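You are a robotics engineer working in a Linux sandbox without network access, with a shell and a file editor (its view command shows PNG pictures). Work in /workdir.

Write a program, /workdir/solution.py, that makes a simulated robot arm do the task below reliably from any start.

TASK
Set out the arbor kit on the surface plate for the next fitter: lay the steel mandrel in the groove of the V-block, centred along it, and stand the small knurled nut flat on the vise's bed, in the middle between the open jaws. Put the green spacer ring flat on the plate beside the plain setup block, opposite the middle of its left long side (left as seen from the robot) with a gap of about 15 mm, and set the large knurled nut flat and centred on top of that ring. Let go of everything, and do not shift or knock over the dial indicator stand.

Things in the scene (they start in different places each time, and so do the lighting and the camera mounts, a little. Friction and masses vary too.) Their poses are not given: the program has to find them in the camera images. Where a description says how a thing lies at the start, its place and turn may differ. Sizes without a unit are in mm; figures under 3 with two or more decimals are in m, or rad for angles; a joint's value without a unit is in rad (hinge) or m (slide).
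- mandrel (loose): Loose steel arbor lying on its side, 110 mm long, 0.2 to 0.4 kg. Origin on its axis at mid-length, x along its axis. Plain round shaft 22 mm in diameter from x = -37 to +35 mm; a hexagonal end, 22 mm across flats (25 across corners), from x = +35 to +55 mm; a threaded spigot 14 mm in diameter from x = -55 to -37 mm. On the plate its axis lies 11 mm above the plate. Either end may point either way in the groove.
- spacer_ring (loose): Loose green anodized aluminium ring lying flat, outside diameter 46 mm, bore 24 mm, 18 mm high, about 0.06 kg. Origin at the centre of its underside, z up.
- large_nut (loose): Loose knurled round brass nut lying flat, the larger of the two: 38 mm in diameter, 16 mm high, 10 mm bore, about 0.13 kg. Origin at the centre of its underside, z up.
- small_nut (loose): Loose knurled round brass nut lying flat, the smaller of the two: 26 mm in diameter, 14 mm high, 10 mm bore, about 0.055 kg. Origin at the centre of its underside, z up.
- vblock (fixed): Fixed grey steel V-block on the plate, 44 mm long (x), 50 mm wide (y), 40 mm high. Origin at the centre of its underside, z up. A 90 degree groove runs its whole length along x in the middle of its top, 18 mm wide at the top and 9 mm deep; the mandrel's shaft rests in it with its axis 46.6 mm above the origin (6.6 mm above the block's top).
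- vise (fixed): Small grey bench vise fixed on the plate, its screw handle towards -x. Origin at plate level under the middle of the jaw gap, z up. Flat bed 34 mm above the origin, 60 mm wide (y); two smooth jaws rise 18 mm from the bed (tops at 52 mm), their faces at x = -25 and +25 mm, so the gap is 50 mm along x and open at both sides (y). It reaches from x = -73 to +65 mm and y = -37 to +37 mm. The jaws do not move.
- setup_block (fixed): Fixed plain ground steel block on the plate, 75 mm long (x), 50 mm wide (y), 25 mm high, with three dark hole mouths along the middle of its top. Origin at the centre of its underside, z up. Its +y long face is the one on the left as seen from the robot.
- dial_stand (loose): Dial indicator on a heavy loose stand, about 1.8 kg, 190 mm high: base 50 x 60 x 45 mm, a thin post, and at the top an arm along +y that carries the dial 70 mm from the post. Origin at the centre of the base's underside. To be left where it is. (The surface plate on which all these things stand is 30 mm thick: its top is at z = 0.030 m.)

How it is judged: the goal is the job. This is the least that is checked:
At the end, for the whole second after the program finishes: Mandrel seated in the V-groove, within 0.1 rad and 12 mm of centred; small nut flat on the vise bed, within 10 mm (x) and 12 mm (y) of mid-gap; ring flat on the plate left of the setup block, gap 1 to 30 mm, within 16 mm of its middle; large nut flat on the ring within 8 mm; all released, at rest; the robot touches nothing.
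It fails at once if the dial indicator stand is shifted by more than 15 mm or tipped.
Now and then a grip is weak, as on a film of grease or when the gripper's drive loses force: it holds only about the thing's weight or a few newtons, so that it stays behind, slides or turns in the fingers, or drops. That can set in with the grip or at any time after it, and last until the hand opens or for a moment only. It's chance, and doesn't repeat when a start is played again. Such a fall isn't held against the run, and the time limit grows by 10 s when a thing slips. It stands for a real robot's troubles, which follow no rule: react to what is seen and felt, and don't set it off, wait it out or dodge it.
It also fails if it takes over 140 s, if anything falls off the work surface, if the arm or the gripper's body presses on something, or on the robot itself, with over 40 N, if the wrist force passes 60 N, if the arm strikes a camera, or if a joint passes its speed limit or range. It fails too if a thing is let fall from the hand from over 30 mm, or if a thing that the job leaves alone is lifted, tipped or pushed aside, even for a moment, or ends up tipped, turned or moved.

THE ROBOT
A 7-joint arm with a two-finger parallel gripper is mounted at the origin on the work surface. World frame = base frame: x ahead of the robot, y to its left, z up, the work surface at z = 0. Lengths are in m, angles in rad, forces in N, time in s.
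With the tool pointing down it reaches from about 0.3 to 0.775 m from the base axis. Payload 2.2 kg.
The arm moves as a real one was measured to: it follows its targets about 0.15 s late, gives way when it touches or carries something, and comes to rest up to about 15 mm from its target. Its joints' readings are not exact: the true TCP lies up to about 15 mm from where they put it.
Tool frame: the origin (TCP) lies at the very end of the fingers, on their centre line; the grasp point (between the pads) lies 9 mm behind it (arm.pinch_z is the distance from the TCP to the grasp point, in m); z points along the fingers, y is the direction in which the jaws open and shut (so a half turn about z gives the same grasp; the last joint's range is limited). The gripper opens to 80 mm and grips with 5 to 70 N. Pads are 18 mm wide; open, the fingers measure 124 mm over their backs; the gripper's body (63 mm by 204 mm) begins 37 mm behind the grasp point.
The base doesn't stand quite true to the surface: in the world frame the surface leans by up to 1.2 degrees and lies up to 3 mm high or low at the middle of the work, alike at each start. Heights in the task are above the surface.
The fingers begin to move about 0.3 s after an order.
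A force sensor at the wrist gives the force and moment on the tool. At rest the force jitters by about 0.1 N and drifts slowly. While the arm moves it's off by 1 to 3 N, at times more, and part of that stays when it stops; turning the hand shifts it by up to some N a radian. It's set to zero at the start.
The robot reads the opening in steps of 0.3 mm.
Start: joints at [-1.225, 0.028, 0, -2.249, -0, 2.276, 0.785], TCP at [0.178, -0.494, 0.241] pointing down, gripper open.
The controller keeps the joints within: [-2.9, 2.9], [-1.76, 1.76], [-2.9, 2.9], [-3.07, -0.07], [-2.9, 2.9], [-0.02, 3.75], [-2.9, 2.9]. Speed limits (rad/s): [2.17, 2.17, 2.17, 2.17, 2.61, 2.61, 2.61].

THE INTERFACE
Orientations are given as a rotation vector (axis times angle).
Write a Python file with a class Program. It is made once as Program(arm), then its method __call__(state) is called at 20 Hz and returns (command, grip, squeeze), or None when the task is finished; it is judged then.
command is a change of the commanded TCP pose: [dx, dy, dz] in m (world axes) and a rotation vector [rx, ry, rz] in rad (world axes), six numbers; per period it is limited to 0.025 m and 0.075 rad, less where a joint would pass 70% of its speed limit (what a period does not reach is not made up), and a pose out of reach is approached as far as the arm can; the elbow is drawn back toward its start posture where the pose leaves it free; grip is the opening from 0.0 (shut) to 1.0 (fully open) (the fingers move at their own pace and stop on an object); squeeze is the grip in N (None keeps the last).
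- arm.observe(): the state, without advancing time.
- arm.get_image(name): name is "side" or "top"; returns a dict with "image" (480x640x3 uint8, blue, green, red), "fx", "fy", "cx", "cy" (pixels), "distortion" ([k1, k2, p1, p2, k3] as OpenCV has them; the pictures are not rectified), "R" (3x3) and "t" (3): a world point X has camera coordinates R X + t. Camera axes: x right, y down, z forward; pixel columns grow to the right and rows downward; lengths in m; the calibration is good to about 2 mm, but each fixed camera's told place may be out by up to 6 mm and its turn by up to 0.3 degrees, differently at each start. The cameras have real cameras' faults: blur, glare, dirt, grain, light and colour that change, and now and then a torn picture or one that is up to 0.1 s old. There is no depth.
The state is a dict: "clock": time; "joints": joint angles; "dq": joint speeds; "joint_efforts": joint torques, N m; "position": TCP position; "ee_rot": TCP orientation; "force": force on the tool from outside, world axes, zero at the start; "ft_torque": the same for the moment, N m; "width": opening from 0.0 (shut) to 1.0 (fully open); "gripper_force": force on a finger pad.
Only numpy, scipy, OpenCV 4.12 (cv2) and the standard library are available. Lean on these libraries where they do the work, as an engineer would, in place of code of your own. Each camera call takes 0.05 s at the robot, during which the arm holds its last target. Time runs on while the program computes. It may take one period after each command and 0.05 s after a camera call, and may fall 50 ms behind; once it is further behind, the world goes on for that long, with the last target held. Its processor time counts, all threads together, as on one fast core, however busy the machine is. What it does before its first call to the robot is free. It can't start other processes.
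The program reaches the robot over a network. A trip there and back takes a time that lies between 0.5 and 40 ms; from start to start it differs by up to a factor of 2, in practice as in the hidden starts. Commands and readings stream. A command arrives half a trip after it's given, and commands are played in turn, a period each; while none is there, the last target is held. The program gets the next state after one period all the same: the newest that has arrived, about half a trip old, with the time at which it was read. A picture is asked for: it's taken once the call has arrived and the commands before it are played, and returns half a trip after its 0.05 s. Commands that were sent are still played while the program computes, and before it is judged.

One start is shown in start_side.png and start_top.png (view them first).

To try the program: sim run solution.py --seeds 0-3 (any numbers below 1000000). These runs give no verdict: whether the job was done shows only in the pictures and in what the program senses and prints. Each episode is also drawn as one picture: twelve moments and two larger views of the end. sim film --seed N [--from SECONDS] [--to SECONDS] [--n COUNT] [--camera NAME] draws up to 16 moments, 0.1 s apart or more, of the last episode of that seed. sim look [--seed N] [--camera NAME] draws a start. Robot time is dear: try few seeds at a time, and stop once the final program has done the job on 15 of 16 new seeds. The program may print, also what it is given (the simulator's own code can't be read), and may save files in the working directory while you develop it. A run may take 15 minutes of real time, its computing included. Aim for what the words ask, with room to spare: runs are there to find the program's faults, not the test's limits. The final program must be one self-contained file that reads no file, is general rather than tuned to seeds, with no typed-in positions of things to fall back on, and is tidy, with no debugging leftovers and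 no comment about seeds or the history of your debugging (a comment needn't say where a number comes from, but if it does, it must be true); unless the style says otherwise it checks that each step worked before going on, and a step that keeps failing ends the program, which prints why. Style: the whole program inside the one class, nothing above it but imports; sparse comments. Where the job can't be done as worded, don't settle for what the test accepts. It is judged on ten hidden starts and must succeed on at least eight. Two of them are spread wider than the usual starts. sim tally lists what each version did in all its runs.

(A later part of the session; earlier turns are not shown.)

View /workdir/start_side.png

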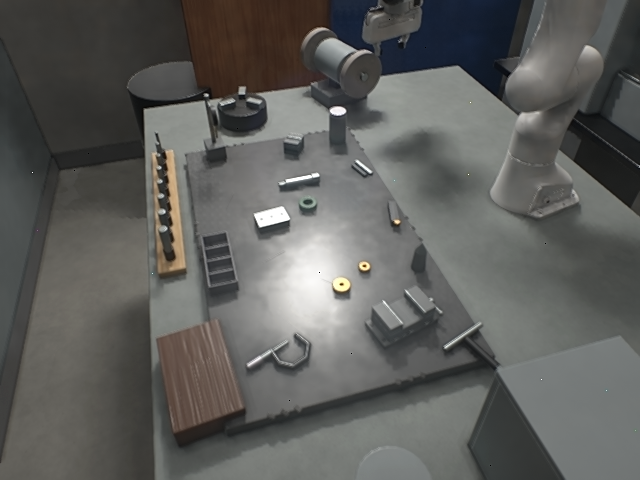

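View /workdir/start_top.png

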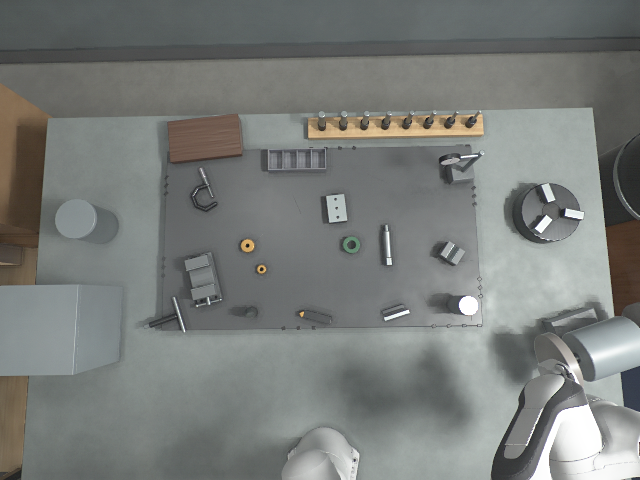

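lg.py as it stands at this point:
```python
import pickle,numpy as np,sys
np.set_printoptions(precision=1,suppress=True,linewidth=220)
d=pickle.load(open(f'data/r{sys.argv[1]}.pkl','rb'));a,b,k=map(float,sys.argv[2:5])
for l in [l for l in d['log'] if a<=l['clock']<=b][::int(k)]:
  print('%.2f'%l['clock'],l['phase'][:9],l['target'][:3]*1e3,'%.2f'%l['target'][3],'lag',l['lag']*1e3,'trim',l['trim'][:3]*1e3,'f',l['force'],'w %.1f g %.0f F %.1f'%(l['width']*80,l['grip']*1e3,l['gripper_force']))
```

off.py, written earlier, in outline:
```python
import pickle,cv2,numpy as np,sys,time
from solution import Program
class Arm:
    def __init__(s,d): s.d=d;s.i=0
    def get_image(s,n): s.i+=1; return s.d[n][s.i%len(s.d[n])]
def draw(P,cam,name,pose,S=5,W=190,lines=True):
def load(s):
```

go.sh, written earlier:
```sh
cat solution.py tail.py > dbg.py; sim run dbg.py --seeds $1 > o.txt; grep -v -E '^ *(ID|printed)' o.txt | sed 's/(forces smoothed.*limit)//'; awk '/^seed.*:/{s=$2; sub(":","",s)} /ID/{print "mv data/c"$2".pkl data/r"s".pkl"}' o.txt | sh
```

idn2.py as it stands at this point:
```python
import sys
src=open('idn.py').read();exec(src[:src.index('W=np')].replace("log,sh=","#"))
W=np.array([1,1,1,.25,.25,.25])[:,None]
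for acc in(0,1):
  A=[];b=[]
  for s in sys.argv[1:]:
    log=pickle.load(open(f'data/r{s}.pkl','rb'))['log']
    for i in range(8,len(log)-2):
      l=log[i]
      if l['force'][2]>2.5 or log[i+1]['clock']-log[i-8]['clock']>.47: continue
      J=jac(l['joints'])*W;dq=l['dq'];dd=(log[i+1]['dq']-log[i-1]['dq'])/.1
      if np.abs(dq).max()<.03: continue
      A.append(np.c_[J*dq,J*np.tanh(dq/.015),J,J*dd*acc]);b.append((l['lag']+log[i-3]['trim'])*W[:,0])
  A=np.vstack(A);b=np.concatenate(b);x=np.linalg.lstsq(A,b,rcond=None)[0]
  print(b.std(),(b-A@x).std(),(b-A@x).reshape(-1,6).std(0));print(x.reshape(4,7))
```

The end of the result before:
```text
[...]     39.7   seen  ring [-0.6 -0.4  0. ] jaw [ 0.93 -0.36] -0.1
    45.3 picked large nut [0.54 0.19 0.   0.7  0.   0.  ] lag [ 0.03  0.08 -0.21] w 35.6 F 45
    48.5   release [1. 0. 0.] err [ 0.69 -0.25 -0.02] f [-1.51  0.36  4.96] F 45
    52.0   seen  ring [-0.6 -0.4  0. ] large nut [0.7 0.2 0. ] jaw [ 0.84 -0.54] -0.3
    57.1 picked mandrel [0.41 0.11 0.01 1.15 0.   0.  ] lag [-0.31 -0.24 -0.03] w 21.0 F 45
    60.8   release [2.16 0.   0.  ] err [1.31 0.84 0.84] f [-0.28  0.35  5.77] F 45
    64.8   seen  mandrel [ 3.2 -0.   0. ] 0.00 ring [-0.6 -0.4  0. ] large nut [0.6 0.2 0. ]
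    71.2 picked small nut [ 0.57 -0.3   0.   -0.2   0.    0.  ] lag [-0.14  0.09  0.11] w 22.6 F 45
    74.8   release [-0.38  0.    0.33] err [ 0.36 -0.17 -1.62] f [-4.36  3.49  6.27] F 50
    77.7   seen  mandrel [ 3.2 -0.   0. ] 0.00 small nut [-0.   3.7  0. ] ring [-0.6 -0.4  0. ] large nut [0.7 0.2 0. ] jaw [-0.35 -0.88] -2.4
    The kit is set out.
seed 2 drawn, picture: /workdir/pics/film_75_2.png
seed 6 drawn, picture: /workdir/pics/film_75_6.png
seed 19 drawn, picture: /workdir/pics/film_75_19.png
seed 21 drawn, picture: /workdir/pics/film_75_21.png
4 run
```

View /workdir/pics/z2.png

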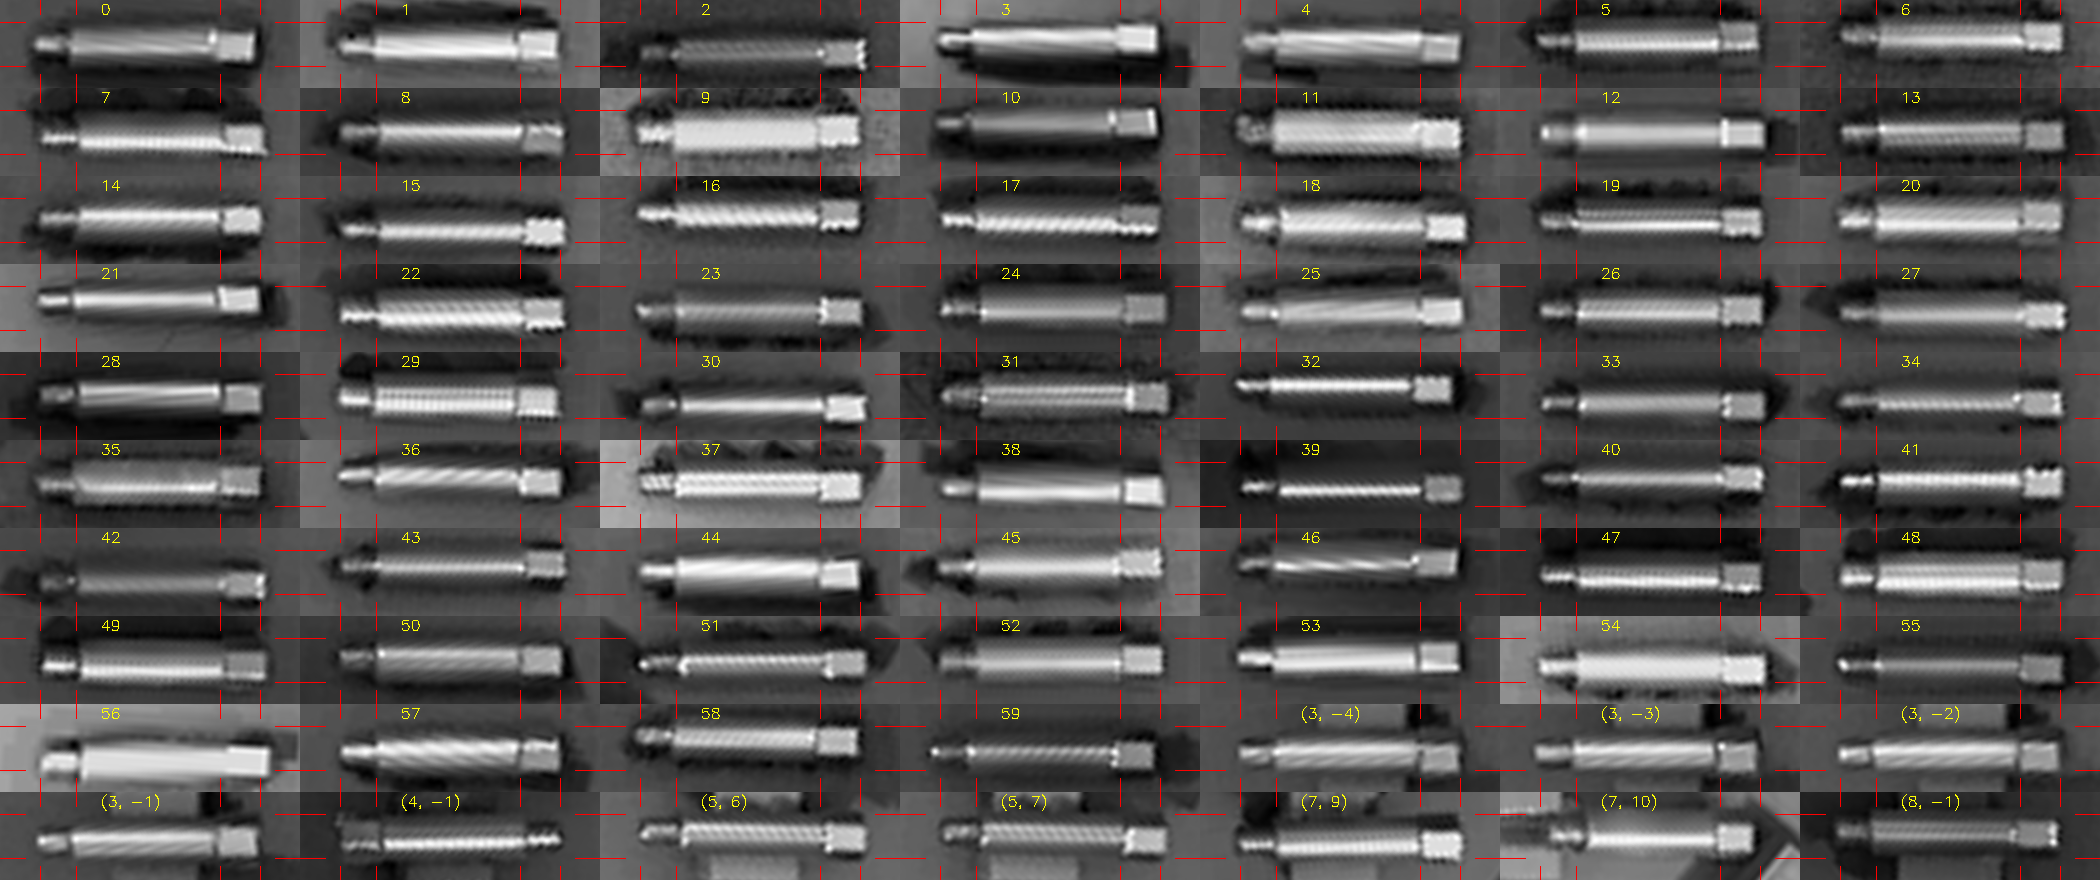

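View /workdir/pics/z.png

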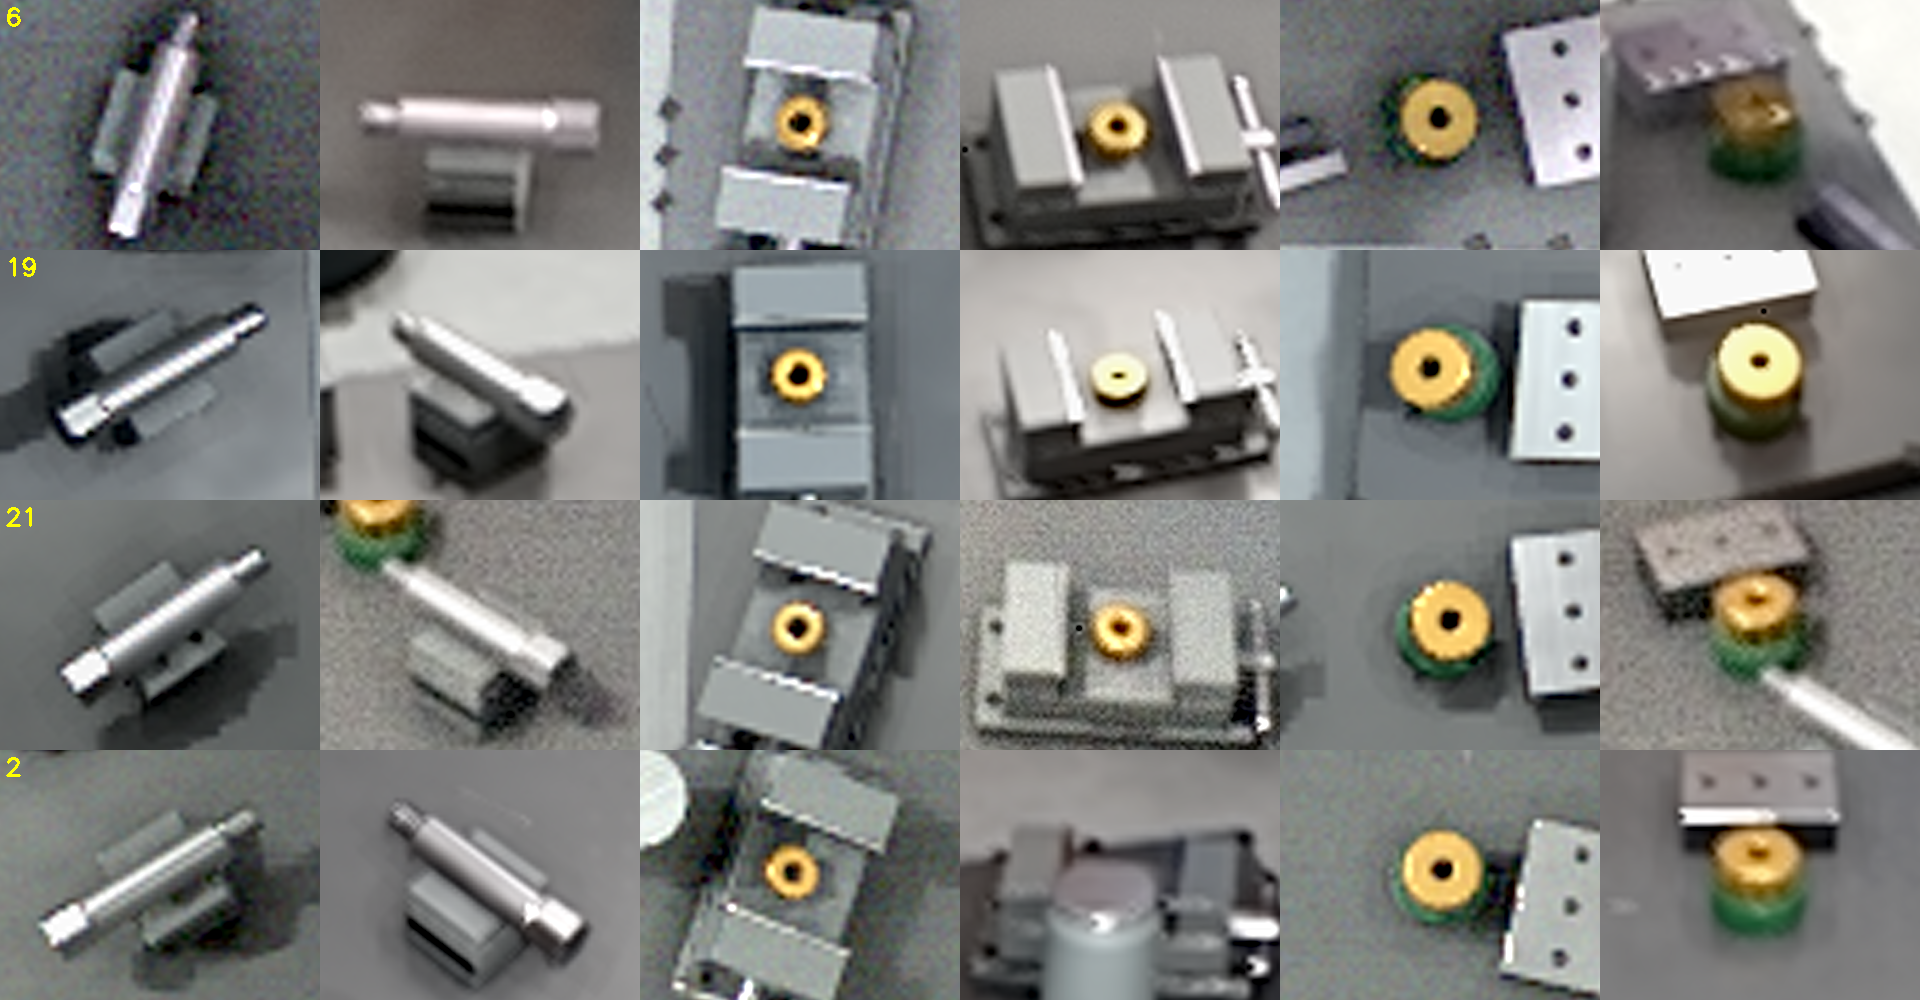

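```bash
cd /workdir; sed "s/if np.abs(dq).max()<.03: continue/if np.abs(dq).max()<.03 or np.abs(l['target']-log[i-8]['target'])[[0,1,3]].max()>1e-4: continue/; s/for acc in(0,1)/for acc in(0,)/" idn2.py > idn3.py; python3 idn3.py 6 19 21 2 5 7 8; python3 idn2.py 6 19 21 2 | head -4; python3 lg.py 19 69.3 71.5 2
cat > dif.py <<'E'
from off import *
o=[]
for s in sys.argv[1:]:
    d=pickle.load(open(f'data/r{s}.pkl','rb'));a,b=(cv2.GaussianBlur(d['looks'][k][1]['top'][110:360,135:515,0].astype(np.float32),(0,0),.6) for k in(0,-1))
    a,b=(((v-cv2.medianBlur(v.clip(0,255).astype(np.uint8),31))*1.6+120).clip(0,255) for v in(a,b))
    im=cv2.resize(np.dstack([b,b,a]).astype(np.uint8),None,fx=1.7,fy=1.7,interpolation=cv2.INTER_CUBIC);cv2.putText(im,s,(5,25),0,.8,(0,255,255),2);o.append(im)
o+=[0*o[0]]*(-len(o)%3);cv2.imwrite('pics/d.png',np.vstack([np.hstack(o[i:i+3]) for i in range(0,len(o),3)]))
E
python3 dif.py 6 19 21 2 8 5
```

View /workdir/pics/d.png

```text
0.0048549236554141385 0.00438281947798191 [0.0056 0.0074 0.0033 0.0023 0.0023 0.0027]
[[ 0.1535 -0.0135  0.0924  0.043   0.0208  0.0162 -0.0122]
 [ 0.0026  0.0041  0.0021  0.0005  0.0102 -0.0003  0.0191]
 [ 0.0103  0.0003 -0.0119  0.0061  0.0097 -0.0046 -0.0055]
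 [ 0.      0.      0.      0.      0.      0.      0.    ]]
0.0057668067500460255 0.005562186206436078 [0.0074 0.0093 0.004  0.0029 0.0028 0.0034]
[[-0.007   0.004  -0.02    0.0031  0.0083 -0.0099 -0.006 ]
 [ 0.0048  0.0012  0.0013  0.0031  0.0027 -0.0005  0.006 ]
 [ 0.0078  0.0009 -0.0113  0.0028  0.009  -0.0016 -0.0082]
69.32 place man [ 551.6 -319.    44.7] -1.06 lag [ 0.8 -0.8 -1.9  7.  -1.  -5.9] trim [ 24.3 -36.6  -5.3] f [-0.6  0.9  0.3] w 21.0 g 0 F 47.6
69.42 place man [ 551.6 -319.    44.7] -1.06 lag [ 0.6 -0.7 -1.9  5.4  0.4 -3.4] trim [ 24.3 -36.6  -5.3] f [-3.   2.4  1.4] w 21.0 g 39 F 48.2
69.52 place man [ 551.6 -319.    44.7] -1.06 lag [ 0.5 -0.7 -2.   0.8  1.8  4.2] trim [ 24.3 -36.6  -5.3] f [-2.5  0.5  0.7] w 21.0 g 39 F 46.9
69.62 place man [ 551.6 -319.    44.7] -1.06 lag [ 0.5 -0.7 -2.1 -1.4  2.1  8.6] trim [ 24.3 -36.6  -5.3] f [-2.4  0.2  0.4] w 21.0 g 39 F 46.6
69.72 place man [ 551.6 -319.    44.7] -1.06 lag [ 0.5 -0.7 -2.1 -2.4  1.9 10.2] trim [ 24.3 -36.6  -5.3] f [-2.  -0.1  0.3] w 21.0 g 39 F 46.5
69.82 place man [ 551.6 -319.    44.7] -1.06 lag [-0.7 -1.7 -2.7 -3.5  3.2  8.8] trim [ 24.3 -36.6  -5.3] f [ 1.  -0.2  3.7] w 25.8 g 39 F 1.1
69.92 place man [ 551.6 -319.    44.7] -1.06 lag [-2.5 -3.4 -3.4 -4.7  5.1  6.7] trim [ 24.3 -36.6  -5.3] f [0.8 1.1 2.8] w 35.0 g 39 F 1.2
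70.02 place man [ 551.6 -319.    44.7] -1.06 lag [-3.2 -3.9 -3.8 -5.2  5.7  6.3] trim [ 24.3 -36.6  -5.3] f [0.7 1.4 2.4] w 38.5 g 39 F 1.1
70.12 place man [ 551.6 -319.    44.7] -1.06 lag [-3.2 -3.5 -4.  -5.4  5.8  7.5] trim [ 24.3 -36.6  -5.3] f [-0.1  1.4  1.3] w 38.8 g 39 F 0.7
70.22 place man [ 551.6 -319.    46.5] -1.06 lag [-2.6 -2.4 -3.9 -4.9  5.1  8.6] trim [ 23.5 -37.3  -6.3] f [0.2 0.5 0.1] w 39.1 g 39 F 0.3
70.32 place man [ 551.6 -319.    51.2] -1.06 lag [-1.8 -1.7 -3.6 -5.4  4.1 10.6] trim [ 23.  -37.8  -7.2] f [ 0.5 -0.1  0.6] w 39.1 g 39 F 0.2
70.42 place man [ 551.6 -319.    57.8] -1.06 lag [-1.1 -1.8 -1.4 -9.5  3.8 17.2] trim [ 22.6 -38.3  -7.5] f [ 0.5 -0.5  1. ] w 39.1 g 39 F 0.4
70.52 place man [ 551.6 -319.    64.6] -1.06 lag [ -1.5  -1.2   2.1 -10.    5.6  21.4] trim [ 22.3 -38.7  -7.5] f [-0.1  0.  -0.4] w 39.1 g 39 F 0.0
70.62 place man [ 551.6 -319.    70. ] -1.06 lag [-3.   0.3  3.8 -5.7 11.  22.8] trim [ 21.5 -38.8  -7.5] f [ 0.3 -0.2 -0.7] w 39.1 g 39 F 0.0
70.72 place man [ 551.6 -319.    72.6] -1.06 lag [-4.5  1.3  3.3 -3.2 15.1 20.6] trim [ 20.4 -38.5  -7.5] f [-0.3 -0.3  0.6] w 39.1 g 39 F 0.0
70.82 inspect [ 551.6 -319.    74.1] -1.06 lag [-4.2  1.   2.3 -3.1 14.5 15.9] trim [ 19.1 -38.1  -7.2] f [0.  0.1 0.5] w 39.1 g 39 F 0.0
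70.92 inspect [ 551.6 -319.    84.2] -1.06 lag [-2.7  0.6  1.6  0.8 11.8  7.7] trim [ 18.3 -38.   -7.2] f [0.5 0.5 0.2] w 39.1 g 39 F 0.0
71.02 inspect [ 551.6 -319.   101.1] -1.06 lag [-1.1  0.2  1.9  1.4  8.   3.1] trim [ 17.9 -37.9  -7.2] f [-0.9 -0.2 -1.2] w 39.1 g 39 F 0.0
71.12 inspect [ 551.6 -319.   119.3] -1.06 lag [-2.5  0.1  3.5  1.2  8.7 -2.1] trim [ 17.3 -37.8  -7.2] f [ 0.2  0.5 -1.9] w 39.1 g 39 F 0.0
71.22 inspect [ 551.6 -319.   132.9] -1.06 lag [-5.3  0.8  0.4  0.7 12.6 -7.5] trim [ 16.  -37.7  -7.2] f [ 0.1  0.5 -0. ] w 39.1 g 39 F 0.0
71.32 inspect [ 551.6 -319.   137.4] -1.06 lag [ -5.8   1.5  -5.5  -2.5  12.4 -11.4] trim [ 14.4 -37.3  -7.2] f [ 0.2 -0.6  2.2] w 39.1 g 39 F 0.0
71.42 inspect [ 546.4 -317.8  137.4] -1.06 lag [ -1.6   0.5  -8.2  -6.3   5.6 -11.8] trim [ 13.6 -37.1  -7.2] f [ 0.1 -0.1  2.9] w 39.1 g 39 F 0.0
```

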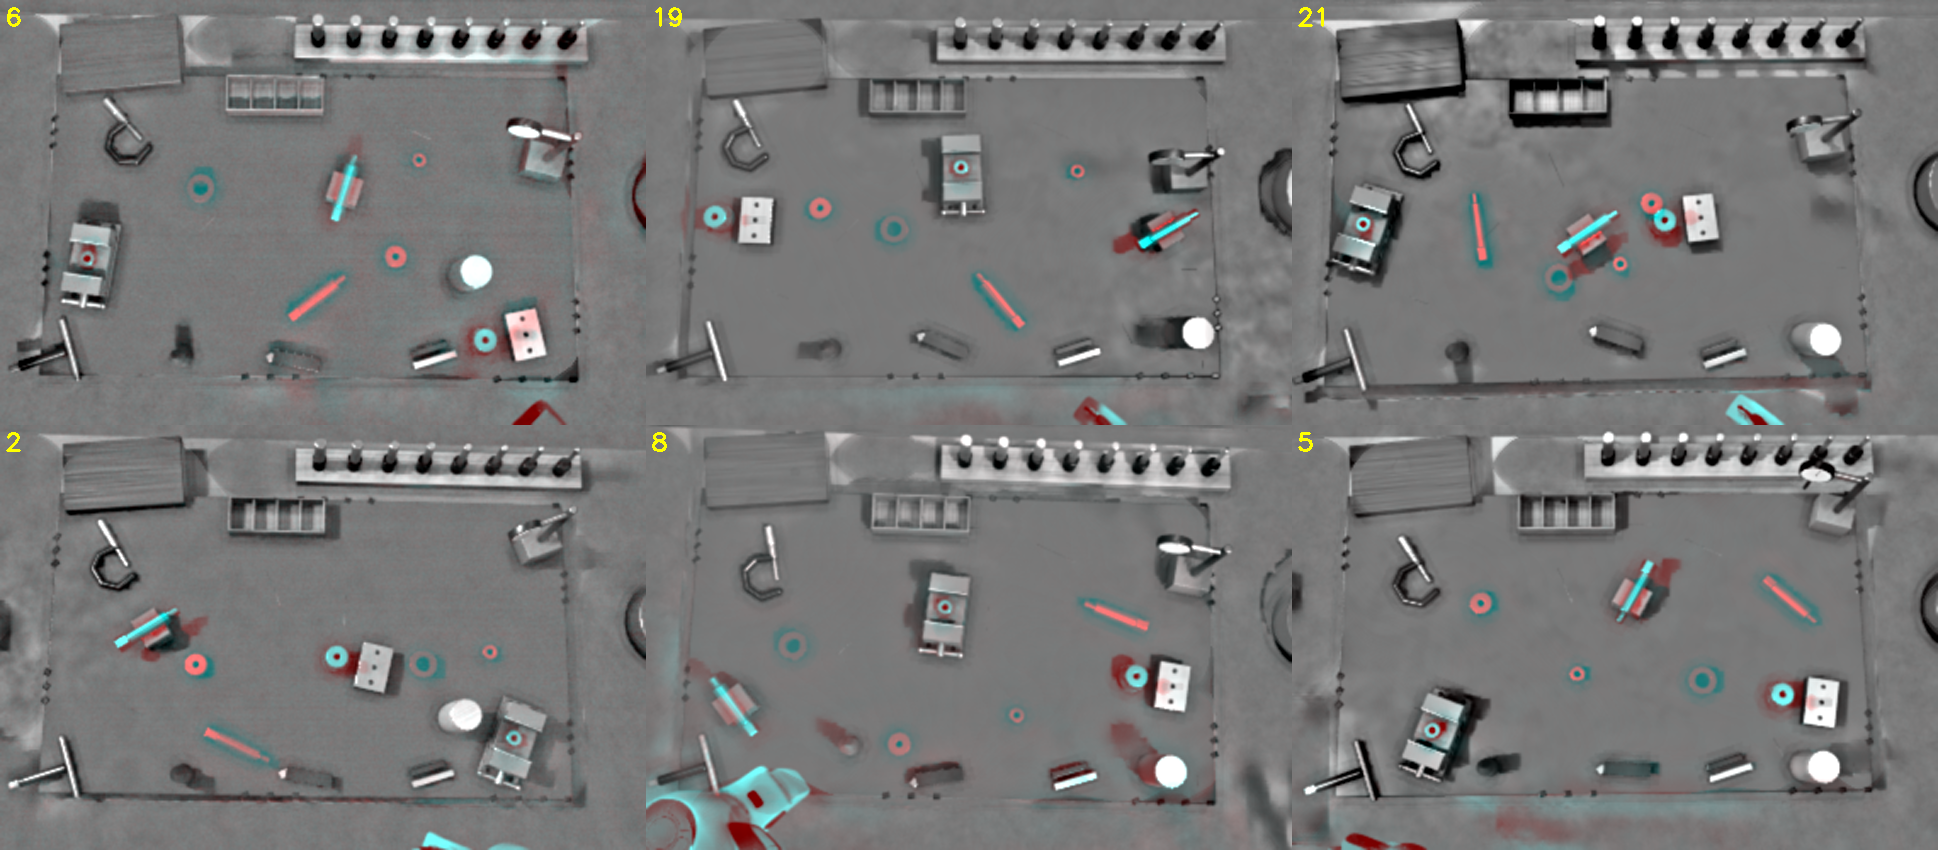

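```bash
cd /workdir && cat -n solution.py | sed -n 1,420p
```

```bash
cd /workdir && cat -n solution.py | sed -n 420,760p
```

```bash
cd /workdir && cat -n solution.py | sed -n 760,1100p; cat tail.py go.sh lg.py ed.py
```

```text
     1	import cv2
     2	import numpy as np
     3	from scipy.optimize import least_squares
     4	from scipy.spatial import ConvexHull
     5	from scipy.spatial.transform import Rotation
     6	
     7	
     8	class Program:
     9	    """Sets out the arbor kit.
    10	
    11	    Poses are in the plate frame: the world frame moved onto the plate's top. Things are found
    12	    by fitting wire models to the edges in both pictures. The errors of the cameras, the plate
    13	    and the joint readings are estimated together from these fits, from sightings of the hand
    14	    and from touches on the plate.
    15	    """
    16	
    17	    CAMERAS = ("top", "side")
    18	    ROUND = {"ring": (0.023, 0.012, 0.018), "large nut": (0.019, 0.005, 0.016),
    19	             "small nut": (0.013, 0.005, 0.014)}  # radius, bore radius, height
    20	    CELL, CORNER, GRID = 0.0025, np.array([0.28, -0.48]), (240, 384)  # plan view of the plate
    21	
    22	    # expected errors: plate (lean, height), each camera (turn, place), joint readings
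    23	    SPREADS = np.r_[0.015, 0.015, 0.002, [0.003] * 12, [0.007] * 7]
    24	    FRICTION = np.array([1.5, 3, 1, 5, 15, 19, 24]) / 1000  # rad lost by a moving joint
    25	    LATENESS = np.array([0, 75, 25, 60, 15, 88, 33]) / 1000  # s behind the promptest joint
    26	    # rectangles (half x, y0, y1, z) in the tool frame: the gripper's body, the wrist and its knob
    27	    BODY = [(0.03, -0.102, 0.102, -0.046), (0.032, -0.102, 0.102, -0.105),
    28	            (0.045, -0.035, 0.035, -0.112), (0.04, -0.045, 0.095, -0.135), (0.05, -0.05, 0.05, -0.19)]
    29	    DIAL = np.array([(x, y, 0.19) for x in (-0.014, 0.014) for y in (0.04, 0.1)])
    30	    # diameter, height of the middle, how far the fingertips reach below the middle
    31	    GRIPS = {"mandrel": (0.022, 0.011, 0.0048), "small nut": (0.026, 0.007, 0.0035),
    32	             "ring": (0.046, 0.009, 0.005), "large nut": (0.038, 0.008, 0.0045)}
    33	    SEAT = 0.0466 - 0.011  # underside of the mandrel in the groove
    34	    BLOCKED = 100  # cost of a hand pose that would touch something
    35	    SQUEEZE = 45
    36	    TRIM_LIMIT = np.array([0.02, 0.02, 0.004, 0.1, 0.1, 0.1])
    37	    JOINT_SPEED = 1.2
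    38	    TRIES = 6
    39	
    40	    class Failure(Exception):
    41	        """Ends the program."""
    42	
    43	    class Mishap(Exception):
    44	        """Ends one attempt."""
    45	
    46	    def __init__(self, arm):
    47	        self.arm = arm
    48	        self.build_models()
    49	        self.errors = np.zeros(len(self.SPREADS))
    50	        self.told, self.matrix, self.images, self.fields = {}, {}, {}, {}
    51	        self.things, self.pairs, self.sightings, self.decoys = {}, {}, [], []
    52	        self.grip, self.held, self.origin, self.too_high = 0.08, None, None, 0
    53	        self.guarded, self.pressed, self.deadline = True, False, 140
    54	        self.steps = self.run()
    55	
    56	    def __call__(self, state):
    57	        self.state = state
    58	        return next(self.steps, None)
    59	
    60	    # ---------------------------------------------------------------- the job
    61	
    62	    def run(self):
    63	        self.take_control()
    64	        try:
    65	            self.look(self.survey)
    66	            yield from self.calibrate_hand()
    67	            yield from self.set_out()
    68	            print("The kit is set out.")
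    69	        except (self.Failure, self.Mishap) as reason:
    70	            print(f"Stopped: {reason}.")
    71	        self.held, self.guarded = None, False
    72	        yield from self.wait(0.3)
    73	
    74	    def look(self, reading):
    75	        """Reads fresh pictures, again if something cannot be made out."""
    76	        for left in (2, 1, 0):
    77	            self.photograph(5)
    78	            try:
    79	                return reading()
    80	            except self.Failure:
    81	                if not left:
    82	                    raise
    83	
    84	    def set_out(self):
    85	        tries = dict.fromkeys(self.GRIPS, 0)
    86	        while todo := [name for name in self.GRIPS if not self.in_place(name)]:
    87	            plans, hindrances = [], []
    88	            for name in todo:
    89	                try:
    90	                    if tries[name] == self.TRIES:
    91	                        raise self.Failure(f"the {name} is not in place after {self.TRIES} tries")
    92	                    plans.append((*self.plan(name, self.next_place(name, todo)), name))
    93	                except self.Failure as reason:
    94	                    hindrances.append(str(reason))
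    95	            if not plans:
    96	                raise self.Failure("; ".join(hindrances))
    97	            _, pick, place, name = min(plans, key=lambda plan: plan[0])
    98	            if self.state["clock"] > self.deadline - 12:
    99	                raise self.Failure(f"no time is left for the {name}")
   100	            tries[name] += 1
   101	            try:
   102	                yield from self.pick(name, pick)
   103	                yield from self.place(name, place)
   104	            except self.Mishap as reason:
   105	                print(f"{self.state['clock']:.1f} s, {name}: {reason}")
   106	                if (yield from self.recover(name, pick)) and tries[name] % 2:
   107	                    continue
   108	            yield from self.inspect()
   109	
   110	    def next_place(self, name, todo):
   111	        """A thing's goal, or a free spot for a nut in the ring's way or a leaning mandrel."""
   112	        spot = self.goal("ring")
   113	        if name == "ring":
   114	            if self.from_edge(spot) < 0.005:
   115	                raise self.Failure("the setup block is too near the plate's edge for the ring to "
   116	                                   "stand beside it with a gap of about 15 mm")
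   117	            self.map_obstacles(skip=("ring", "block"))
   118	            if self.clearance(spot[None, None, :3], 0)[0] < 0.027:
   119	                raise self.Failure("something is in the ring's place")
   120	        pose = self.pose(name)
   121	        if name == "large nut" and "ring" in todo:
   122	            if pose[2] == 0 and np.linalg.norm((pose - spot)[:2]) > 0.06:
   123	                raise self.Failure("the large nut has no ring to stand on")
   124	        elif name != "mandrel" or pose[2] in (0, self.SEAT):
   125	            return self.goal(name)
   126	        self.map_obstacles(skip=(name,))
   127	        places = np.pad(self.cells[::5, ::5][self.on_plate(0.1)[::5, ::5]], ((0, 0), (0, 1)))
   128	        room = np.min([self.clearance(places[:, None], 0),
   129	                       np.linalg.norm(places - spot[:3], axis=1) - 0.04,
   130	                       self.lookup(self.clutter, places[:, None])[:, 0] + 0.02], 0)
   131	        merit = room.clip(0, 0.09) - 0.1 * np.linalg.norm(places - pose[:3], axis=1)
   132	        return np.r_[places[merit.argmax()], pose[3]]
   133	
   134	    def goal(self, name):
   135	        """Where a thing belongs, as x, y, z of its underside and yaw."""
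   136	        if name == "mandrel":
   137	            return self.pose("vblock") + (0, 0, self.SEAT, 0)
   138	        if name == "small nut":
   139	            return self.pose("vise") + (0, 0, 0.034, 0)
   140	        if name == "large nut":
   141	            return self.pose("ring") + (0, 0, self.ROUND["ring"][2], 0)
   142	        block = self.pose("block")
   143	        left = self.turn(block[3])[:, 1]
   144	        left = left * np.sign(left[1])
   145	        places = [block + np.r_[left * (0.025 + gap + 0.023), 0] for gap in (0.015, 0.013, 0.011)]
   146	        return next((p for p in places if self.from_edge(p) > 0.005), places[0])
   147	
   148	    def from_edge(self, pose):
   149	        return min(*(pose[:2] - self.plate[:, 0]), *(self.plate[:, 1] - pose[:2]))
   150	
   151	    def in_place(self, name):
   152	        pose, goal = self.pose(name), self.goal(name)
   153	        along, across, up = np.abs((pose - goal)[:3] @ self.turn(goal[3]))
   154	        if name == "mandrel":
   155	            return up < 0.003 and along < 0.0075 and across < 0.003 and abs(np.sin(pose[3] - goal[3])) < 0.05
   156	        return up < 0.003 and np.hypot(along, across) < (0.004 if name == "large nut" else 0.005)
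   157	
   158	    def plan(self, name, goal):
   159	        """The cost and the hand poses of the roomiest way to pick a thing up and set it down."""
   160	        self.map_obstacles(skip=(name,))
   161	        pose, diameter, mandrel = self.pose(name), self.GRIPS[name][0], name == "mandrel"
   162	        free, half_turns = np.arange(-31, 46) * 0.1, np.arange(-2, 2) * np.pi
   163	        pick_yaws = half_turns + pose[3] % np.pi if mandrel else free
   164	        place_yaws = {"mandrel": half_turns + goal[3] % np.pi,
   165	                      "small nut": np.add.outer(half_turns + goal[3] % np.pi,
   166	                                                np.arange(-3, 4) * 0.1).ravel()}.get(name, free)
   167	        grasps = sorted((5 * abs(pitch) + 80 * max(abs(shift) - 0.005, 0), pitch, shift)
   168	                        for pitch in np.arange(-4, 5) * 0.15
   169	                        for shift in (np.arange(-25, 26, 10) / 1000 if mandrel else (0,)))
   170	        best = (np.inf,)
   171	        for penalty, pitch, shift in grasps:
   172	            if penalty > best[0] - 0.5 and penalty > 0:
   173	                break
   174	            picks, pick_cost = self.hand_options(name, pose, pick_yaws, pitch, shift,
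   175	                                                 (0, 0.1, -0.1) if mandrel else (0,), diameter + 0.024)
   176	            if mandrel:  # its centre of mass lies towards the hexagon
   177	                pick_cost += 80 * np.abs(shift * np.cos(picks[:, 3] - pose[3]) - 0.005)
   178	            if pick_cost.min() + penalty > best[0]:
   179	                continue
   180	            places, place_cost = self.hand_options(name, goal, place_yaws, pitch, shift,
   181	                                                   np.arange(-3, 4) * 0.11, diameter + 0.016)
   182	            if name == "small nut":
   183	                place_cost += 3 * np.sin(places[:, 3] - goal[3]) ** 2
   184	            cost = ((pick_cost + 0.15 * np.abs(picks[:, 3] - self.target[3]))[:, None] + place_cost
   185	                    + 0.15 * np.abs(picks[:, 3, None] - places[:, 3]) + penalty)
   186	            a, b = np.unravel_index(cost.argmin(), cost.shape)
   187	            if cost[a, b] < best[0]:
   188	                best = cost[a, b], picks[a], places[b]
   189	        if best[0] >= self.BLOCKED:
   190	            raise self.Failure(f"the hand has no room to move the {name}")
   191	        return best
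   192	
   193	    def hand_options(self, name, pose, yaws, pitch, shift, rolls, opening):
   194	        """Hand poses that hold a thing at pose, and their costs."""
   195	        diameter, middle, reach = self.GRIPS[name]
   196	        yaws = yaws[np.abs(np.pi / 4 + np.arctan2(pose[1], pose[0]) - yaws) < 2.5]
   197	        hands = np.array([(*pose[:2], pose[2] + middle, yaw, pitch, roll)
   198	                          for yaw in yaws for roll in rolls])
   199	        slant = 0.009 * np.sin(pitch)
   200	        hands[:, :3] += Rotation.from_euler("ZX", hands[:, [3, 5]]).apply(
   201	            (shift - slant, 0, abs(slant) - reach))
   202	        # a rolled hand stands on a fingertip or on the thing's rim
   203	        hands[:, 2] += (np.abs(hands[:, 5]) * (diameter / 2 + 0.01) - 0.002).clip(0)
   204	        wrist = np.linalg.norm((hands[:, :3] - self.attitude(hands).apply((0, 0, 0.22)))[:, :2], axis=1)
   205	        strain = (0.37 - wrist).clip(0) + (wrist - 0.77).clip(0)
   206	        return hands, (self.crowding(hands, opening, pose[2] + 0.005)
   207	                       + 8 * np.abs(hands[:, 5]) + 100 * strain)
   208	
   209	    def pick(self, name, hand):
   210	        diameter, middle, _ = self.GRIPS[name]
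   211	        base = self.pose(name)[2]
   212	        self.grip = diameter + 0.024
   213	        self.map_obstacles(skip=())
   214	        yield from self.travel(self.level(base + 0.04, hand))
   215	        if (yield from self.descend(hand[2], hand[2], base + 2 * middle)):
   216	            if self.hand()[2, 3] > hand[2] + 0.003:
   217	                raise self.Mishap("the fingers met something on the way down")
   218	        else:
   219	            yield from self.settle(0.001, 0.6)
   220	        self.grip = 0
   221	        yield from self.wait(0.45)
   222	        yield from self.fingers_at_rest()
   223	        if not -0.006 < self.opening() - diameter < 0.003:
   224	            raise self.Mishap(f"the fingers closed to {1000 * self.opening():.0f} mm")
   225	        self.held, self.origin = self.opening(), hand
   226	        self.too_high = self.hand()[2, 3] - hand[2]
   227	
   228	    def place(self, name, hand):
   229	        self.map_obstacles(skip=(name,))
   230	        yield from self.move(self.level(self.target[2] + 0.006), 0.04)
   231	        expected = hand[2] + self.too_high
   232	        if not (yield from self.set_down(name, self.level(expected, hand))):
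   233	            raise self.Mishap("nothing was felt where it should have been set down")
   234	        leaning = name == "mandrel" and self.pose(name)[2] not in (0, self.SEAT)
   235	        if self.hand()[2, 3] > expected + 0.013 and not leaning:
   236	            raise self.Mishap("it met something above its place")
   237	        yield from self.release()
   238	
   239	    def set_down(self, name, hand):
   240	        diameter, middle, reach = self.GRIPS[name]
   241	        load = [(0.08 if name == "mandrel" else diameter / 2, -diameter / 2, diameter / 2,
   242	                 middle - reach + 0.009 * abs(hand[4]))]
   243	        if np.abs(hand - self.target)[[0, 1, 3]].max() > 1e-6:
   244	            yield from self.travel(self.level(hand[2] + 0.03, hand), load)
   245	        return (yield from self.descend(hand[2] - 0.012, hand[2], hand[2] + 0.018))
   246	
   247	    def release(self):
   248	        self.held, self.grip = None, min(self.opening() + 0.018, 0.08)
   249	        yield from self.wait(0.4, trimmed=False)
   250	        yield from self.fingers_at_rest()
   251	        yield from self.move(self.level(self.target[2] + 0.028), 0.07)
   252	
   253	    def fingers_at_rest(self):
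   254	        widths = [np.inf] * 3
   255	        for _ in range(30):
   256	            widths.append(self.opening())
   257	            if np.ptp(widths[-4:]) < 0.0005:
   258	                return
   259	            yield from self.step(self.target, trimmed=False)
   260	
   261	    def recover(self, name, origin):
   262	        """Backs off, puts back whatever is still in the hand and says if there was anything."""
   263	        self.held, self.guarded = None, False
   264	        if np.linalg.norm(self.state["force"]) > 15:
   265	            self.target = self.trail[0]
   266	            self.trail = [self.target] * 7
   267	        yield from self.wait(0.4, trimmed=False)
   268	        holding = self.grip == 0 and self.opening() > 0.008
   269	        if holding:
   270	            if not (yield from self.set_down(name, origin)):
   271	                raise self.Failure(f"nothing was felt to put the {name} back on")
   272	            holding = abs(self.opening() - self.GRIPS[name][0]) < 0.006
   273	            yield from self.release()
   274	        else:
   275	            yield from self.move(self.level(self.target[2] + 0.02), 0.08)
   276	        self.guarded = True
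   277	        return holding
   278	
   279	    def inspect(self):
   280	        """Draws the arm back out of both views and finds the loose things afresh."""
   281	        side = 1 if self.target[1] > 0 else -1
   282	        self.map_obstacles(skip=())
   283	        yaw = np.clip(self.target[3], -0.7, 0.7)
   284	        yield from self.travel(np.array([0.25, 0.25 * side, 0.14, yaw, 0, 0]), precise=False)
   285	        yield from self.wait(0.15)
   286	        self.look(self.locate_kit)
   287	
   288	    def calibrate_hand(self):
   289	        """Shows the shut fingers to the cameras and touches the plate at three free spots."""
   290	        self.grip = 0
   291	        scene = dict(self.images), dict(self.fields)
   292	        self.map_obstacles(skip=())
   293	        yield from self.move((0.3, -0.33, 0.2, 0, 0, 0))
   294	        seen = 0
   295	        for wish in ((0.48, -0.25), (0.64, 0.0), (0.48, 0.27)):
   296	            yield from self.travel(self.level(0.045, self.free_spot(wish)))
   297	            yield from self.wait(0.35, trimmed=False)
   298	            seen += self.sight_hand()
   299	            if not (yield from self.descend(-0.02, 0.006, 0)) or self.hand()[2, 3] > 0.012:
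   300	                raise self.Failure("the plate was not felt where it was seen")
   301	            self.sightings.append((self.state["joints"], None, np.zeros(3), 0, 0.0004))
   302	            self.calibrate()
   303	        if not seen:
   304	            raise self.Failure("the fingers could not be made out in the side picture")
   305	        self.images, self.fields = scene
   306	        self.find_plate()
   307	        self.map_clutter()
   308	
   309	    def free_spot(self, wish):
   310	        """A pose near wish over bare plate, broadside to the side camera and in its view."""
   311	        places = self.cells[::5, ::5][self.on_plate(0.06)[::5, ::5]]
   312	        places = places[np.linalg.norm(places - wish, axis=1) < 0.15]
   313	        rays = self.eye(self.matrix["side"]) - np.c_[places, np.full(len(places), 0.045)]
   314	        hands = np.c_[places, 0 * places[:, 0], np.arctan2(rays[:, 1], rays[:, 0]), 0 * places]
   315	        sight = (hands[:, None, :3] + (0, 0, 0.045)
   316	                 + (rays / rays[:, 2:])[:, None] * np.linspace(-0.045, 0.06, 12)[:, None])
   317	        cost = (self.crowding(hands, 0.03, 0) + 5 * np.linalg.norm(places - wish, axis=1)
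   318	                + 10 * (1 - self.clearance(self.placed(hands, self.BODY[:1] + self.fingers(0)), 0.03) / 0.04).clip(0)
   319	                + 2 * (1 - self.clearance(sight, 0) / 0.035).clip(0)
   320	                + (1 - self.lookup(self.clutter, sight[:, :4]).min(1) / 0.03).clip(0)
   321	                + 5 * (1 - self.lookup(self.clutter, hands[:, None])[:, 0] / 0.035).clip(0))
   322	        return hands[cost.argmin()]
   323	
   324	    def sight_hand(self):
   325	        before = self.arm.observe()["joints"]
   326	        self.photograph(3)
   327	        joints = (before + self.arm.observe()["joints"]) / 2
   328	        score, point, pixel = self.find_cap(joints, 12)
   329	        if score > 0.45:
   330	            self.sightings.append((joints, "top", point, pixel, 0.25))
   331	        score, point, pixel = self.find_pads(joints, 11)
   332	        if score > 0.4:
   333	            self.sightings.append((joints, "side", point, pixel, 0.25 / score))
   334	        self.calibrate()
   335	        return score > 0.4
   336	
   337	    # ---------------------------------------------------------------- wire models
   338	
   339	    def build_models(self):
   340	        def box(xs, ys, zs):
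   341	            return [(x, y, z) for x in xs for y in ys for z in zs]
   342	
   343	        def circle(r, n=24):
   344	            return [(r * np.cos(a), r * np.sin(a)) for a in np.arange(n) * 2 * np.pi / n]
   345	
   346	        def drum(r, zs, x=0):
   347	            return [(x + a, b, z) for a, b in circle(r) for z in zs]
   348	
   349	        def rod(r, xs, z, n=24):
   350	            return [(x, a, z + b) for a, b in circle(r, n) for x in xs]
   351	
   352	        def flank(side):
   353	            return [(x, side * y, z) for x in (-22, 22)
   354	                    for y, z in ((0, 0), (25, 0), (25, 40), (9, 40), (0, 31))]
   355	
   356	        # name: (height of the face that is searched for, whether its turn matters, convex parts), in mm
   357	        shapes = {
   358	            "plate": (0, False, [box((-250, 250), (-430, 430), (-30, 0))]),
   359	            "block": (25, True, [box((-37.5, 37.5), (-25, 25), (0, 25))]
   360	                      + [drum(4.5, (24, 25), x) for x in (-25, 0, 25)]),
   361	            "vise": (52, True, [
   362	                box((-65, 65), (-37, 37), (0, 6)), box((-51, 51), (-30, 30), (6, 34)),
   363	                box((-52, -25), (-31, 31), (34, 52)), box((25, 52), (-31, 31), (34, 52)),
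   364	                box((-72, -67), (-34, 34), (28, 33)), rod(5, (-73, -52), 30.5)]),
   365	            "mandrel": (11, True, [rod(11, (-37, 35), 11), rod(12.7, (35, 55), 11, 6),
   366	                                    rod(7, (-55, -37), 11)]),
   367	            "vblock": (40, True, [flank(1), flank(-1)]),
   368	            "stand": (45, True, [box((-25, 25), (-30, 30), (0, 45)), drum(6, (45, 190)),
   369	                                  box((-3, 3), (0, 45), (168, 174))]),
   370	            "tray": (32, True, [box((-30, 30), (-80, 80), (0, 32))]),
   371	            "post": (190, False, [drum(6, (45, 190))]),
   372	            "can": (100, False, [drum(23.5, (0, 100))]),
   373	            "centre": (0, False, [drum(16, (0,)) + drum(13, (51,)) + [(0, 0, 75)]]),
   374	        }
   375	        for name, sizes in self.ROUND.items():
   376	            r, bore, h = 1000 * np.array(sizes)
   377	            shapes[name] = (h, False, [drum(r, (0, h)), drum(bore, (h - 1, h))])
   378	        self.models = {name: self.wire_model(*shape) for name, shape in shapes.items()}
   379	        self.models["centre's rival"] = self.models["centre"]
   380	        self.streaks = list(self.streak_templates())
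   381	        self.cells = np.moveaxis(np.indices(self.GRID), 0, 2) * self.CELL + self.CORNER
   382	
   383	    def wire_model(self, level, turns, parts):
   384	        """Samples the edges of convex parts as rows of point, tangent, two normals, length."""
   385	        rows, planes = [], []
   386	        parts = [np.array(part, float) / 1000 for part in parts]
   387	        for part in parts:
   388	            hull = ConvexHull(part)
   389	            planes.append(np.unique(hull.equations.round(6), axis=0))
   390	            for i, neighbours in enumerate(hull.neighbors):
   391	                for k, j in enumerate(neighbours):
   392	                    n1, n2 = hull.equations[[i, j], :3]
   393	                    if j > i and n1 @ n2 < 0.9999:
   394	                        a, b = part[np.delete(hull.simplices[i], k)]
   395	                        length = np.linalg.norm(b - a)
   396	                        n = int(np.ceil(length / 0.003))
   397	                        rows += [np.r_[a + (b - a) * (m + 0.5) / n, (b - a) / length, n1, n2,
   398	                                       length / n] for m in range(n)]
   399	        model = {"level": level / 1000, "rows": np.array(rows), "planes": planes, "parts": parts,
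   400	                 "turns": turns}
   401	        points, tangents, lengths = self.outline(model, np.array([1e-3, 1e-3, 10.0]))
   402	        face = (np.abs(points[:, 2] - model["level"]) < 0.02) & (np.abs(tangents[:, 2]) < 0.1)
   403	        model["templates"] = [(yaw, self.template(points[face], tangents[face], lengths[face], yaw))
   404	                              for yaw in np.arange(18 * turns) * np.pi / 18]
   405	        return model
   406	
   407	    def outline(self, model, eye):
   408	        """The creases and contours of a model that can be seen from eye."""
   409	        rows = model["rows"]
   410	        rays = eye - rows[:, :3]
   411	        front1, front2 = (np.sum(rays * rows[:, k:k + 3], 1) > 0 for k in (6, 9))
   412	        crease = np.sum(rows[:, 6:9] * rows[:, 9:12], 1) < 0.8
   413	        rows = rows[(front1 ^ front2) | (crease & front1 & front2)]
   414	        rows = rows[self.in_view(model, rows[:, :3], eye)]
   415	        return rows[:, :3], rows[:, 3:6], rows[:, 12]
   416	
   417	    @staticmethod
   418	    def in_view(model, points, eye):
   419	        """Which points the model does not hide from eye."""
   420	        free = np.ones(len(points), bool)
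```

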